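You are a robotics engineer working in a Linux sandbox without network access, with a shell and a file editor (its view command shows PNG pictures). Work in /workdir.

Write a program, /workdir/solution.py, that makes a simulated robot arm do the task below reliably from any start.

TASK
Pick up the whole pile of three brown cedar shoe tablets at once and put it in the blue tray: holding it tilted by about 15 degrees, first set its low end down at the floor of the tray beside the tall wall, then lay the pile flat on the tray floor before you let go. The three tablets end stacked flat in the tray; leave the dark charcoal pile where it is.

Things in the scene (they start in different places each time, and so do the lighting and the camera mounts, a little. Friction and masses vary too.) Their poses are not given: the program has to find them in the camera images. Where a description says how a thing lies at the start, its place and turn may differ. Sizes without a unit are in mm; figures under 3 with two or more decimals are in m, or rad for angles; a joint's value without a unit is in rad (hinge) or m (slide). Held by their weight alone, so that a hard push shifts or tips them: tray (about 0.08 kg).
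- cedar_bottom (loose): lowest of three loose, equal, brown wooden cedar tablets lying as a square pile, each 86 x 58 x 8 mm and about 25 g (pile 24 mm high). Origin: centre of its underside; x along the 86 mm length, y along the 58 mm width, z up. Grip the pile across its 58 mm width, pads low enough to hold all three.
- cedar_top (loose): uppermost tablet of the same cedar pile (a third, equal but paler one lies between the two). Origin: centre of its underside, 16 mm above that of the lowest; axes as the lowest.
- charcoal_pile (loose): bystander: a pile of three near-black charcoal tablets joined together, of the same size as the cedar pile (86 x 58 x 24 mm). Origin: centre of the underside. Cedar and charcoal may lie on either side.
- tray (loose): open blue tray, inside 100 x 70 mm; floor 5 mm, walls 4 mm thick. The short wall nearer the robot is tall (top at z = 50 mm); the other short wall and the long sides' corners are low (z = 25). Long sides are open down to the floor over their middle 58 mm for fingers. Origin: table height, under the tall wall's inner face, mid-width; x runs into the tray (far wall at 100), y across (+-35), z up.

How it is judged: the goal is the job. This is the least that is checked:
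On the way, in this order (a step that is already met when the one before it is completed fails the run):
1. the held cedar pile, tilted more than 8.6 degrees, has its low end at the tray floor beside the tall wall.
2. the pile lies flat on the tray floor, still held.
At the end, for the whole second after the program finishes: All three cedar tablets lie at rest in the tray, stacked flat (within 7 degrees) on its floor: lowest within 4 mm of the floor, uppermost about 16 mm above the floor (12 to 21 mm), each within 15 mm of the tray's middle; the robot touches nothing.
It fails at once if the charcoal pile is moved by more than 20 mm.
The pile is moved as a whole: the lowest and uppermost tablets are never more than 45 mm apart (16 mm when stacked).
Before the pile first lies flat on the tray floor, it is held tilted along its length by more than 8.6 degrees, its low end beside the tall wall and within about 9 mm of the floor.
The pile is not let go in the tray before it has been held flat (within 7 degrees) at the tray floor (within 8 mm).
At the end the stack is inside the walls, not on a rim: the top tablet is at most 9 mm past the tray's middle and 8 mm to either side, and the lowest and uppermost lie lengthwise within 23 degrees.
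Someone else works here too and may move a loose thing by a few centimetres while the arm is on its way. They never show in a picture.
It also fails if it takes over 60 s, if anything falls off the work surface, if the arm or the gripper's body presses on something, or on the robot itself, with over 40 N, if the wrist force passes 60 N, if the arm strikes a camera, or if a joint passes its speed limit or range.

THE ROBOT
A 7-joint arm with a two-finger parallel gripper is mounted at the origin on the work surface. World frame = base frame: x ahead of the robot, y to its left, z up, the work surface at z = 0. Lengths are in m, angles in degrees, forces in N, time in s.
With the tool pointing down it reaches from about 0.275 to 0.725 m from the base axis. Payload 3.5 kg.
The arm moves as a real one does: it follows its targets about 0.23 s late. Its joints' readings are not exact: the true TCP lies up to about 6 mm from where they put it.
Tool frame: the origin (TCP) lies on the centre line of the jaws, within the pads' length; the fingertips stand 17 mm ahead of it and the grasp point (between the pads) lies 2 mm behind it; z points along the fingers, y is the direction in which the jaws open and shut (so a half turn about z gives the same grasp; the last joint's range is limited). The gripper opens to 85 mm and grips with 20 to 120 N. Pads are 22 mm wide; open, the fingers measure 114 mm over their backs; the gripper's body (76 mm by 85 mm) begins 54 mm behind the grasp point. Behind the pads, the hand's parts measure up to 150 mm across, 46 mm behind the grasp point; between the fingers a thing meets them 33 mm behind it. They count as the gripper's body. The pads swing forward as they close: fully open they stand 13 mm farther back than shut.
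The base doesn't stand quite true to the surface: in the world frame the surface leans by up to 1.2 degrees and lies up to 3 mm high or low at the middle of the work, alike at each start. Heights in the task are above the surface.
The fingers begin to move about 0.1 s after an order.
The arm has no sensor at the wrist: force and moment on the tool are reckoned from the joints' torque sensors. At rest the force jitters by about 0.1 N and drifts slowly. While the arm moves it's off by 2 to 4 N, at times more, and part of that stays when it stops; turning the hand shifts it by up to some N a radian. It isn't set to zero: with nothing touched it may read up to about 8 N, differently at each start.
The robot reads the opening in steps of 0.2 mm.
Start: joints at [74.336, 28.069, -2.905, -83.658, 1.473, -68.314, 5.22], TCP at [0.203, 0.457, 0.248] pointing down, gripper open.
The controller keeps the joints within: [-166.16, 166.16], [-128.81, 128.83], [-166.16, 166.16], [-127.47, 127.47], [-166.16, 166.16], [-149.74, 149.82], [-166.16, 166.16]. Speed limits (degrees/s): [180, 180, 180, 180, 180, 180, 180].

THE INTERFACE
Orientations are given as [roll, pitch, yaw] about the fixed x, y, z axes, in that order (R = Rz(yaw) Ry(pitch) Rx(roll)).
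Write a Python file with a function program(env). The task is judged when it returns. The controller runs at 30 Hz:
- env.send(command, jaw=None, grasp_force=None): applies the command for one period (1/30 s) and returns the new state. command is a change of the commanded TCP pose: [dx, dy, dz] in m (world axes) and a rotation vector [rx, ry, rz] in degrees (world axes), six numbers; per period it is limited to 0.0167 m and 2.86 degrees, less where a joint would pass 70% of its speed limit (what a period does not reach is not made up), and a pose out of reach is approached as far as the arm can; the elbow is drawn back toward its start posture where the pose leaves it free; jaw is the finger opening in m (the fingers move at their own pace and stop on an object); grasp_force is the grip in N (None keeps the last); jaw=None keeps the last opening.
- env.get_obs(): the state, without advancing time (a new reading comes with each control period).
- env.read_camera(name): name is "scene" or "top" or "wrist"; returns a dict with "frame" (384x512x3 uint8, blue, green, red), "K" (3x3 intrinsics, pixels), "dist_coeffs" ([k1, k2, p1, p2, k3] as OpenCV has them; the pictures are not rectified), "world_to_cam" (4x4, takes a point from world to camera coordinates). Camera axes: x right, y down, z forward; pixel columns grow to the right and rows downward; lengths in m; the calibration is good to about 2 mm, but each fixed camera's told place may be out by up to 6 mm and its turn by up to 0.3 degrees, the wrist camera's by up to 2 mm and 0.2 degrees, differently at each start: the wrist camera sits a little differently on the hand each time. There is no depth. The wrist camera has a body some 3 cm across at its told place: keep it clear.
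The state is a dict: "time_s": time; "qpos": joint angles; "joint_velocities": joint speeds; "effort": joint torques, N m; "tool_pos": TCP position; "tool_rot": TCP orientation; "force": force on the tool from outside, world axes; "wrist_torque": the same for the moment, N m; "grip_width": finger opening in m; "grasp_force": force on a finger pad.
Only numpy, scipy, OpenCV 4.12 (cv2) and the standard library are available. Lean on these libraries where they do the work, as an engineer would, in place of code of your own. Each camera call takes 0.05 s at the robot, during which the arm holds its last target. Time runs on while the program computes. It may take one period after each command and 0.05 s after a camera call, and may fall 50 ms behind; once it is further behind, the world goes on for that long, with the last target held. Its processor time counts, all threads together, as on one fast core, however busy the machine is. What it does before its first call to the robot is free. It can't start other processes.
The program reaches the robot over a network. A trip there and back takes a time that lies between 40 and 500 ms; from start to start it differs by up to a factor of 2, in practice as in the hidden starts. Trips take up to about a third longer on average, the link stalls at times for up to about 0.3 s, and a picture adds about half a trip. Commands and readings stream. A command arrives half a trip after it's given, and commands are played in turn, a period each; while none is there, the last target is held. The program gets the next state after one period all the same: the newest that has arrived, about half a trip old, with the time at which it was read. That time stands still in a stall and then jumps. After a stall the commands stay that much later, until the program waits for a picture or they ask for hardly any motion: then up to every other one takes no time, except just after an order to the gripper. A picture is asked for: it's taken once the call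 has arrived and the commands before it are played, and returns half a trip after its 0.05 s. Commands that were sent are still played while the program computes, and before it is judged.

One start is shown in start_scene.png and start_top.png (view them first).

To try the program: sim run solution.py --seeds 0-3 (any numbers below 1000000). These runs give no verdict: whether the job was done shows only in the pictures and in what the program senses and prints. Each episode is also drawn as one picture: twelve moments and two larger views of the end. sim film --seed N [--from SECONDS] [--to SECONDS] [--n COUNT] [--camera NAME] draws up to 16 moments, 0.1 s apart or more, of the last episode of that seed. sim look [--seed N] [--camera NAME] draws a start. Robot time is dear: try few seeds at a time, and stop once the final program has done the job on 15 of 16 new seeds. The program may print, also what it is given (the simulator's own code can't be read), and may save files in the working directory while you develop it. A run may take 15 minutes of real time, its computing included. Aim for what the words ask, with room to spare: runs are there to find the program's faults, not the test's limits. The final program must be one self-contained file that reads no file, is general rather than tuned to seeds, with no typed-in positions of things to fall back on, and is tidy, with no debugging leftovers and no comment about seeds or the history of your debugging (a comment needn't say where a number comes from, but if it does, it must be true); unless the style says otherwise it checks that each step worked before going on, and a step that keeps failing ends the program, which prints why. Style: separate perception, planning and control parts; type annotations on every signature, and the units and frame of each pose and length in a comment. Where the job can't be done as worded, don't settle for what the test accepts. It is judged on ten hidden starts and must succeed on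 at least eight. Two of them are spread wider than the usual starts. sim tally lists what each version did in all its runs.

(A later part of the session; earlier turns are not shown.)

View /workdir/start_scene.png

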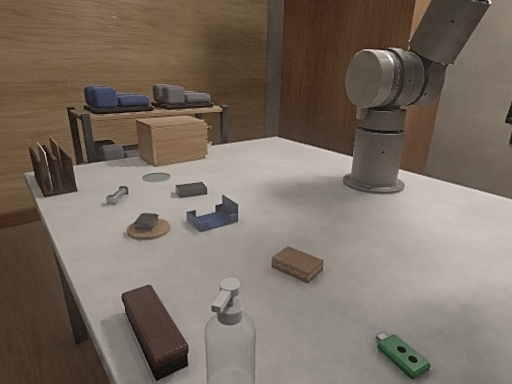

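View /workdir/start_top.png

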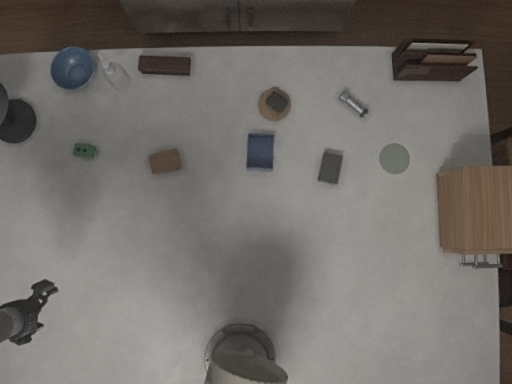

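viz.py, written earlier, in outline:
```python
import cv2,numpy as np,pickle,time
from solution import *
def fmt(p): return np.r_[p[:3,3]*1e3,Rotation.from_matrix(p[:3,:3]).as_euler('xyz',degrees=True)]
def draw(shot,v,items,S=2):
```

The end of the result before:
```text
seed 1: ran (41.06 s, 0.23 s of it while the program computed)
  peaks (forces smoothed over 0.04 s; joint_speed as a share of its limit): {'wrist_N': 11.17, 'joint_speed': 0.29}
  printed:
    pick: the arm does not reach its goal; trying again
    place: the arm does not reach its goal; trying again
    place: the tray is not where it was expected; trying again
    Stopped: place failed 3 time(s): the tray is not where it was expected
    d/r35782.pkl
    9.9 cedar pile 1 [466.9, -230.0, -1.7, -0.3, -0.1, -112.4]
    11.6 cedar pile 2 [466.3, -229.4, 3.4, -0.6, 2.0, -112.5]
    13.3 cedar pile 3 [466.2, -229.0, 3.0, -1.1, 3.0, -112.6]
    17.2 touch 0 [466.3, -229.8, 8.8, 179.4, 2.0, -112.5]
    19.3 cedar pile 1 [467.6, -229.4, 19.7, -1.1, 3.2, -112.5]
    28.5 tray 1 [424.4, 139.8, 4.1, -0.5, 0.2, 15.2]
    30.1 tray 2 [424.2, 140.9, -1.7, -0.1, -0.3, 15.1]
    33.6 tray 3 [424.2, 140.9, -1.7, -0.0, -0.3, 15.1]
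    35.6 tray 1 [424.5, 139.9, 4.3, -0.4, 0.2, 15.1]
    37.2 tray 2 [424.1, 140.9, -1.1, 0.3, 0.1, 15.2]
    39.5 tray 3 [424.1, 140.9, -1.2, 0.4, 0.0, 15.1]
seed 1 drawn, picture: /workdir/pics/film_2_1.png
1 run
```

```bash
cd /workdir; cat > show.py <<'E'
import sys
from viz import *
def load(f):
    R=pickle.load(open(f,'rb'));V={}
    for i,s,pit in R['views']:
        occ=list(transform(tool(s),hand_boxes(s['grip_width'])))
        if pit is not None: occ.append(transform(tool(s)@pit,1.04*PILE.boxes[0]))
        V[i]=View(R['shots'][i],occ)
    return R,V
if __name__=='__main__':
    R,V=load(sys.argv[1]);ims=[]
    for n,ids,pr,sp,p,t in R['fits'][:9]:
        sh=PILE if n==PILE.name else TRAY;i=ids[-1]
        p=refine([V[j] for j in ids],sh,pr,sp);print(n,ids,fmt(p),[round(agreement(V[j],sh,p),2) for j in ids],len(outline(V[i],sh,p)[0]))
        ims.append(cv2.resize(draw(R['shots'][i],V[i],[(sh,p)]),(768,576),interpolation=cv2.INTER_AREA))
    ims+=[ims[0]*0]*(9-len(ims))
    cv2.imwrite('m.png',np.vstack([np.hstack(ims[i:i+3]) for i in (0,3,6)]))
E
python3 show.py d/r35782.pkl; python3 -c "
from viz import *
R=pickle.load(open('d/r35782.pkl','rb'))
for i,(c,s) in enumerate(R['log'][:850]):
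  if i%10==0: print(i,round(s['time_s'],2),np.array(c[:3])*1e3,fmt(tool(s)),s['qpos'].round(0),np.abs(s['joint_velocities']).max().round(1),s['force'],round(s['grip_width']*1e3,1),round(s['grasp_force']))
"
```

View /workdir/m.png

```text
cedar pile [1] [ 466.92 -230.02   -1.66   -0.29   -0.08 -112.42] [1.0] 108
cedar pile [1, 2] [ 466.31 -229.38    3.42   -0.59    2.01 -112.53] [1.0, 0.97] 94
cedar pile [1, 2, 3] [ 466.21 -229.03    2.98   -1.08    3.02 -112.65] [1.0, 0.96, 0.94] 70
cedar pile [4] [ 467.62 -229.37   19.68   -1.12    3.18 -112.53] [1.0] 69
tray [5] [424.38 139.79   4.13  -0.48   0.17  15.21] [0.99] 135
tray [5, 6] [424.21 140.9   -1.65  -0.08  -0.31  15.14] [0.98, 0.99] 142
tray [5, 6, 7] [424.19 140.92  -1.73  -0.    -0.32  15.1 ] [0.99, 0.99, 0.0] 12
tray [8] [424.49 139.88   4.29  -0.37   0.17  15.05] [0.92] 137
tray [8, 9] [424.12 140.87  -1.12   0.29   0.05  15.21] [0.98, 1.0] 138
0 0.17 [0. 0. 0.] [ 201.14  454.56  246.04 -179.93    0.39   66.09] [ 74.  28.  -3. -84.   2. -68.   5.] 0.1 [ 0.03 -4.54 -1.44] 85.3 0
10 0.51 [ 0.71 -1.61 -0.25] [ 201.29  454.49  246.28 -179.94    0.36   65.98] [ 74.  28.  -3. -84.   2. -68.   5.] 1.7 [-0.32 -4.17 -1.38] 74.0 0
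20 0.84 [ 1.43 -3.23 -0.5 ] [207.96 445.24 246.38 179.99   0.03  62.74] [ 74.  28.  -4. -85.   2. -67.   7.] 8.8 [-0.19 -2.95 -1.12] 74.0 0
30 1.18 [ 2.06 -4.66 -0.72] [220.24 418.8  242.55 179.96  -0.    55.14] [ 74.  26.  -7. -88.   3. -66.  11.] 15.1 [-0.23 -2.34 -0.97] 74.0 0
40 1.47 [ 2.59 -5.84 -0.9 ] [235.98 383.81 237.26 179.93  -0.02  45.11] [ 73.  25. -10. -92.   5. -63.  16.] 19.7 [-1.74 -4.   -1.8 ] 74.0 0
50 1.84 [ 2.97 -6.7  -1.03] [260.49 329.03 229.03 179.93  -0.07  29.36] [ 71.  24. -16. -96.   7. -60.  24.] 21.1 [-4.25 -3.75 -2.16] 74.0 0
60 2.17 [ 3.19 -7.2  -1.11] [287.54 268.66 219.9  179.92  -0.11  12.11] [  67.   24.  -20. -100.    9.  -58.   31.] 21.5 [-5.7  -3.4  -3.16] 74.0 0
70 2.51 [ 3.23 -7.3  -1.12] [ 319.5   197.87  209.97 -179.93   -0.21   -8.28] [  59.   24.  -25. -103.   12.  -55.   38.] 26.4 [-7.69 -2.02 -2.33] 74.0 0
80 2.84 [ 3.1  -7.   -1.08] [350.12 124.6  197.93 179.91  -0.11 -29.09] [  49.   27.  -28. -103.   15.  -54.   44.] 34.2 [-8.27 -1.54 -1.14] 74.0 0
90 3.17 [ 2.8  -6.32 -0.97] [380.89  55.3  187.18 179.88  -0.17 -49.04] [  38.   30.  -29. -101.   18.  -53.   50.] 36.1 [-8.33  0.09 -1.81] 74.0 0
100 3.5 [ 2.34 -5.29 -0.81] [410.76 -12.48 177.24 179.96  -0.38 -68.21] [ 26.  35. -29. -97.  20. -54.  57.] 32.5 [-7.01  2.76 -3.61] 74.0 0
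110 3.84 [ 1.76 -3.97 -0.61] [436.57 -72.13 167.92 179.97  -0.43 -85.18] [ 16.  39. -28. -92.  21. -55.  66.] 25.8 [-8.51  4.18 -1.72] 74.0 0
120 4.17 [ 1.08 -2.44 -0.38] [ 456.28 -116.49  160.51 -179.98   -0.31  -98.11] [  9.  42. -27. -87.  21. -56.  74.] 23.4 [-7.51  5.26 -1.47] 74.0 0
130 4.5 [ 0.34 -0.77 -0.12] [ 470.12 -148.68  155.31 -179.99   -0.32 -107.25] [  4.  43. -25. -83.  20. -58.  81.] 17.3 [-6.11  3.85 -1.64] 74.0 0
140 4.83 [0. 0. 0.] [ 477.74 -164.23  152.5   179.93   -0.38 -111.58] [  1.  44. -23. -82.  18. -58.  85.] 8.4 [-6.02  6.07 -0.1 ] 74.0 0
150 5.17 [0. 0. 0.] [ 479.53 -166.63  152.39  179.93   -0.39 -112.27] [ -1.  43. -21. -82.  16. -58.  87.] 6.2 [-6.3   5.58 -0.35] 74.0 0
160 5.5 [0. 0. 0.] [ 479.28 -166.88  152.32  179.93   -0.39 -112.33] [ -2.  42. -19. -83.  14. -57.  89.] 5.5 [-6.09  5.66 -0.11] 74.0 0
170 5.83 [0. 0. 0.] [ 479.24 -166.94  152.29  179.93   -0.39 -112.34] [ -3.  41. -17. -84.  13. -57.  90.] 4.7 [-6.22  5.66 -0.01] 74.0 0
180 6.17 [0. 0. 0.] [ 479.25 -166.94  152.27  179.93   -0.38 -112.33] [ -3.  41. -16. -84.  12. -57.  91.] 4.5 [-6.43  5.56  0.02] 74.0 0
190 6.5 [0. 0. 0.] [ 477.18 -169.07  150.26  179.98   -0.06 -112.26] [ -5.  40. -14. -85.  11. -56.  91.] 4.2 [-6.42  5.65 -0.47] 74.0 0
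200 6.84 [0. 0. 0.] [ 477.18 -169.07  150.02 -180.     -0.   -112.24] [ -5.  39. -13. -86.  10. -56.  91.] 3.4 [-6.22  5.95 -0.38] 74.0 0
210 7.17 [0. 0. 0.] [ 477.15 -169.1   150.   -180.      0.   -112.25] [ -6.  39. -12. -86.   9. -56.  92.] 2.9 [-6.02  5.94 -0.35] 74.0 0
220 7.51 [0. 0. 0.] [ 477.14 -169.12  149.99 -180.     -0.   -112.25] [ -6.  39. -11. -87.   8. -55.  93.] 2.6 [-6.2   5.87 -0.29] 74.0 0
230 7.84 [0. 0. 0.] [ 477.12 -169.13  150.   -180.      0.   -112.25] [ -7.  38. -10. -87.   8. -55.  93.] 2.3 [-6.07  5.95 -0.22] 74.0 0
240 8.18 [0. 0. 0.] [ 477.12 -169.13  150.    180.      0.   -112.25] [ -7.  38.  -9. -88.   7. -55.  94.] 2.1 [-6.03  5.94 -0.11] 74.0 0
250 8.5 [0. 0. 0.] [ 477.12 -169.12  150.    180.      0.   -112.25] [ -8.  38.  -9. -88.   6. -55.  94.] 2.0 [-5.93  5.9  -0.09] 74.0 0
260 8.84 [0. 0. 0.] [ 477.12 -169.12  149.99  180.      0.   -112.25] [ -8.  37.  -8. -88.   6. -55.  94.] 1.7 [-6.08  5.9  -0.05] 74.0 0
270 9.18 [0. 0. 0.] [ 477.12 -169.13  150.    180.      0.   -112.25] [ -8.  37.  -8. -88.   6. -55.  95.] 1.6 [-6.03  5.81 -0.1 ] 74.0 0
280 9.5 [0. 0. 0.] [ 477.12 -169.13  150.   -180.      0.   -112.25] [ -9.  37.  -7. -88.   5. -55.  95.] 1.1 [-6.05  5.96 -0.09] 74.0 0
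290 9.83 [0. 0. 0.] [ 477.12 -169.13  150.    180.      0.   -112.25] [ -9.  37.  -7. -89.   5. -55.  95.] 1.2 [-6.08  5.94  0.  ] 74.0 0
300 10.38 [-0.54 -3.35 -4.77] [ 477.53 -169.79  149.62 -179.9     0.03 -112.28] [ -9.  37.  -6. -89.   5. -55.  95.] 3.2 [-6.25  6.25  0.3 ] 74.0 0
310 10.72 [-0.45 -2.79 -3.97] [ 473.96 -191.27  118.73  179.92   -0.03 -112.32] [-12.  40.  -6. -90.   5. -51.  93.] 16.0 [-5.53  4.82 -0.39] 74.0 0
320 11.06 [0. 0. 0.] [ 467.8  -222.64   73.48  179.61   -0.09 -112.49] [-16.  44.  -5. -90.   4. -46.  90.] 8.9 [-5.1   6.08 -1.62] 74.0 0
330 11.39 [0. 0. 0.] [ 467.77 -229.37   64.46  179.77   -0.07 -112.38] [-17.  45.  -4. -90.   4. -45.  89.] 0.8 [-5.56  4.61 -1.14] 74.0 0
340 11.9 [-0.01  0.   -0.6 ] [ 467.35 -230.     63.36  179.72   -0.08 -112.39] [-18.  45.  -4. -90.   4. -45.  89.] 0.3 [-5.56  3.98 -1.66] 74.0 0
350 12.24 [-0.04  0.01 -1.86] [ 467.36 -230.19   60.44  179.72    0.03 -112.44] [-18.  46.  -4. -90.   4. -45.  89.] 2.6 [-5.77  4.45 -0.89] 74.0 0
360 12.57 [-0.04  0.01 -1.86] [ 466.88 -230.19   46.42  179.6     0.62 -112.42] [-19.  47.  -3. -90.   4. -43.  89.] 5.6 [-6.29  5.28  1.1 ] 74.0 0
370 12.91 [-0.01  0.   -0.6 ] [ 466.41 -229.94   27.02  179.46    1.48 -112.5 ] [-20.  49.  -2. -91.   5. -41.  88.] 4.6 [-5.53  4.8  -1.06] 74.0 0
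380 13.24 [0. 0. 0.] [ 466.21 -229.83   16.44  179.4     1.95 -112.52] [-20.  49.  -2. -91.   5. -40.  87.] 1.2 [-6.31  4.37 -0.2 ] 74.0 0
390 13.82 [ 0.    0.   -0.07] [ 466.33 -229.8    15.14  179.42    2.01 -112.52] [-20.  50.  -2. -91.   5. -40.  87.] 0.3 [-5.6   4.82  0.04] 74.0 0
400 14.16 [ 0.    0.   -0.07] [ 466.28 -229.76   14.48  179.41    2.02 -112.53] [-20.  50.  -1. -91.   5. -40.  87.] 0.3 [-5.87  5.08 -0.  ] 74.0 0
410 14.49 [ 0.    0.   -0.07] [ 466.29 -229.73   13.81  179.41    2.02 -112.53] [-20.  50.  -1. -91.   5. -40.  87.] 0.4 [-6.2   5.07 -0.14] 74.0 0
420 14.82 [ 0.    0.   -0.07] [ 466.29 -229.7    13.14  179.41    2.03 -112.53] [-21.  50.  -1. -91.   5. -40.  87.] 0.3 [-5.96  5.26 -0.15] 74.0 0
430 15.16 [ 0.    0.   -0.07] [ 466.29 -229.69   12.47  179.41    2.03 -112.53] [-21.  50.  -1. -91.   5. -40.  87.] 0.2 [-6.36  5.   -0.11] 74.0 0
440 15.48 [ 0.    0.   -0.07] [ 466.3  -229.67   11.82  179.41    2.03 -112.54] [-21.  50.  -1. -91.   5. -40.  87.] 0.3 [-6.1   4.81 -0.35] 74.0 0
450 15.82 [ 0.    0.   -0.07] [ 466.29 -229.68   11.17  179.41    2.03 -112.53] [-21.  50.  -1. -91.   5. -40.  87.] 0.5 [-6.54  5.02 -0.89] 74.0 0
460 16.16 [ 0.    0.   -0.07] [ 466.28 -229.79   10.51  179.41    2.01 -112.53] [-21.  50.  -1. -91.   5. -40.  87.] 0.3 [-7.13  4.46 -0.71] 74.0 0
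470 16.48 [ 0.    0.   -0.07] [ 466.28 -229.79    9.86  179.41    2.01 -112.53] [-21.  50.  -1. -91.   5. -40.  87.] 0.3 [-7.32  4.31 -0.56] 74.0 0
480 16.82 [ 0.    0.   -0.07] [ 466.27 -229.79    9.17  179.41    2.01 -112.53] [-21.  50.  -1. -91.   5. -40.  87.] 0.3 [-7.72  4.39 -0.22] 74.0 0
490 17.16 [ 0.    0.   -0.07] [ 466.3  -229.81    8.75  179.41    2.01 -112.54] [-21.  50.  -1. -91.   5. -40.  87.] 0.1 [-8.54  5.68  4.91] 74.0 2
500 17.49 [0. 0. 0.] [ 466.25 -229.82    8.68  179.36    2.09 -112.52] [-21.  50.  -1. -91.   5. -40.  87.] 2.9 [-6.74  5.88 10.44] 74.0 5
510 17.82 [0. 0. 0.] [ 465.49 -229.96   13.73  178.9     2.88 -112.63] [-22.  50.  -1. -90.   5. -41.  87.] 1.8 [-6.81  6.11 -1.44] 74.0 0
520 18.15 [0. 0. 0.] [ 466.02 -229.61   14.77  178.9     3.   -112.63] [-22.  50.  -1. -90.   5. -41.  87.] 0.2 [-6.86  5.75 -1.52] 65.9 0
530 18.48 [0.   0.   0.67] [ 466.29 -229.77   15.11  178.93    3.01 -112.63] [-22.  50.  -1. -90.   5. -41.  87.] 0.2 [-6.96  4.79 -1.48] 57.1 50
540 18.82 [0.   0.   1.07] [ 465.72 -229.26   17.52  178.83    3.05 -112.64] [-22.  49.  -1. -90.   5. -42.  87.] 3.9 [-5.99  4.25 -2.62] 57.1 50
550 19.16 [0. 0. 0.] [ 466.62 -229.9    31.43  179.      3.08 -112.7 ] [-22.  48.  -1. -90.   5. -43.  87.] 2.0 [-6.25  3.26 -2.64] 57.1 50
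560 19.68 [0.   0.   4.48] [ 466.06 -229.48   33.    178.89    3.04 -112.66] [-22.  48.  -1. -90.   5. -43.  87.] 1.1 [-5.81  3.14 -2.82] 57.1 50
570 20.01 [0.   0.   2.75] [ 466.17 -229.71   58.06  178.9     3.02 -112.65] [-22.  45.  -1. -90.   5. -46.  87.] 16.0 [-5.81  4.34 -4.09] 57.1 50
580 20.34 [-0.18  1.06  0.3 ] [ 467.02 -230.07   95.55  179.08    3.01 -112.61] [-21.  42.  -1. -88.   5. -51.  87.] 5.8 [-5.98  5.04 -3.84] 57.1 50
590 20.68 [-0.45  2.58  0.74] [ 465.04 -224.54  101.51  178.99    2.96 -110.22] [-21.  41.  -1. -89.   4. -51.  86.] 10.4 [-5.58  1.91 -1.56] 57.1 50
600 21.01 [-0.67  3.83  1.1 ] [ 461.45 -203.38  107.78  179.22    2.94 -101.77] [-20.  39.   0. -92.   3. -51.  80.] 21.9 [-5.61  3.3  -2.47] 57.1 50
610 21.33 [-0.82  4.69  1.35] [ 455.93 -170.66  117.51  179.63    2.77  -88.28] [-17.  35.   2. -96.   2. -50.  72.] 30.4 [-7.78  2.43 -2.41] 57.1 50
620 21.67 [-0.88  5.06  1.45] [ 448.53 -127.09  130.39 -179.91    2.4   -70.35] [ -13.   31.    4. -101.   -0.  -49.   61.] 35.7 [-8.62 -0.08 -1.97] 57.1 50
630 22.01 [-0.86  4.9   1.41] [ 440.02  -76.66  145.21 -179.54    1.8   -49.59] [  -9.   27.    7. -105.   -2.  -49.   48.] 37.4 [-7.1  -1.39 -2.86] 57.1 50
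640 22.34 [-0.74  4.23  1.22] [ 431.95  -27.01  159.71 -179.38    1.05  -29.17] [  -4.   23.    9. -108.   -3.  -50.   36.] 35.6 [-7.25 -2.47 -2.46] 57.1 50
650 22.67 [-0.55  3.12  0.9 ] [ 424.2    16.79  172.45 -179.51    0.46  -11.15] [   1.   20.   11. -110.   -4.  -50.   25.] 30.9 [-6.08 -4.22 -2.6 ] 57.1 50
660 23.0 [-0.3   1.69  0.49] [ 417.81   52.44  182.78 -179.75    0.03    3.52] [   6.   19.   11. -110.   -4.  -51.   16.] 23.4 [-6.82 -4.56 -1.86] 57.1 50
670 23.34 [-0.01  0.08  0.02] [412.55  75.35 188.49 179.96  -0.02  13.17] [   9.   18.   11. -110.   -4.  -52.    9.] 13.0 [-4.45 -5.54 -2.52] 57.1 50
680 23.67 [0. 0. 0.] [411.79  82.45 190.37 179.98  -0.07  15.99] [  12.   18.    9. -109.   -4.  -53.    7.] 6.9 [-3.28 -4.75 -2.53] 57.1 50
690 24.0 [0. 0. 0.] [411.55  83.14 189.96 180.     0.    16.23] [  14.   19.    7. -108.   -3.  -53.    6.] 6.3 [-2.87 -4.93 -2.53] 57.1 50
700 24.33 [0. 0. 0.] [ 411.53   83.27  189.95 -180.      0.01   16.25] [  15.   20.    5. -107.   -2.  -53.    5.] 5.7 [-3.09 -5.06 -2.52] 57.1 50
710 24.67 [0. 0. 0.] [ 411.53   83.29  189.96 -180.      0.01   16.25] [  17.   20.    3. -107.   -1.  -53.    4.] 5.0 [-3.04 -5.06 -2.54] 57.1 50
720 25.0 [0. 0. 0.] [ 411.54   83.27  189.98 -180.      0.     16.25] [  18.   21.    1. -106.   -1.  -53.    3.] 4.5 [-3.   -5.07 -2.6 ] 57.1 50
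730 25.33 [0. 0. 0.] [411.54  83.24 190.01 180.    -0.    16.25] [  19.   21.    0. -106.   -0.  -53.    3.] 3.9 [-2.9  -4.97 -2.58] 57.1 50
740 25.67 [0. 0. 0.] [411.55  83.24 190.01 180.    -0.    16.25] [  20.   22.   -1. -105.    1.  -53.    2.] 3.3 [-2.9  -4.92 -2.54] 57.1 50
750 26.0 [0. 0. 0.] [411.55  83.24 190.02 180.    -0.    16.25] [  21.   22.   -2. -105.    1.  -53.    2.] 3.1 [-2.9  -4.9  -2.58] 57.1 50
760 26.33 [0. 0. 0.] [411.55  83.24 190.01 180.    -0.    16.25] [  22.   22.   -3. -104.    2.  -53.    1.] 2.6 [-2.82 -4.95 -2.6 ] 57.1 50
770 26.68 [0. 0. 0.] [411.54  83.24 190.   180.    -0.    16.25] [  22.   23.   -4. -104.    2.  -53.    1.] 2.4 [-2.89 -5.01 -2.58] 57.1 50
780 27.0 [0. 0. 0.] [411.54  83.24 190.01 180.    -0.    16.25] [  23.   23.   -5. -104.    2.  -53.    1.] 2.1 [-2.82 -5.09 -2.64] 57.1 50
790 27.34 [0. 0. 0.] [411.54  83.24 190.01 180.    -0.    16.25] [  23.   23.   -5. -103.    3.  -53.    0.] 2.0 [-2.86 -5.   -2.63] 57.1 50
800 27.68 [0. 0. 0.] [411.55  83.23 190.01 180.    -0.    16.25] [  24.   23.   -6. -103.    3.  -53.    0.] 1.5 [-2.91 -5.11 -2.7 ] 57.1 50
810 28.0 [0. 0. 0.] [411.54  83.24 190.   180.    -0.    16.25] [  24.   24.   -6. -103.    3.  -54.   -0.] 1.3 [-2.96 -5.03 -2.59] 57.1 50
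820 28.34 [0. 0. 0.] [411.54  83.24 190.   180.    -0.    16.25] [  24.   24.   -7. -103.    3.  -54.   -0.] 1.2 [-2.82 -5.07 -2.71] 57.1 50
830 28.88 [-0.87  2.82 -2.03] [411.55  83.23 190.   180.    -0.    16.25] [  25.   24.   -7. -103.    4.  -54.   -1.] 0.3 [-2.89 -5.09 -2.77] 57.1 50
840 29.21 [-1.49  4.81 -3.46] [ 408.6    96.57  181.19 -180.     -0.11   16.02] [  27.   25.   -8. -103.    4.  -52.    1.] 14.2 [-3.25 -5.83 -2.05] 57.1 50
```

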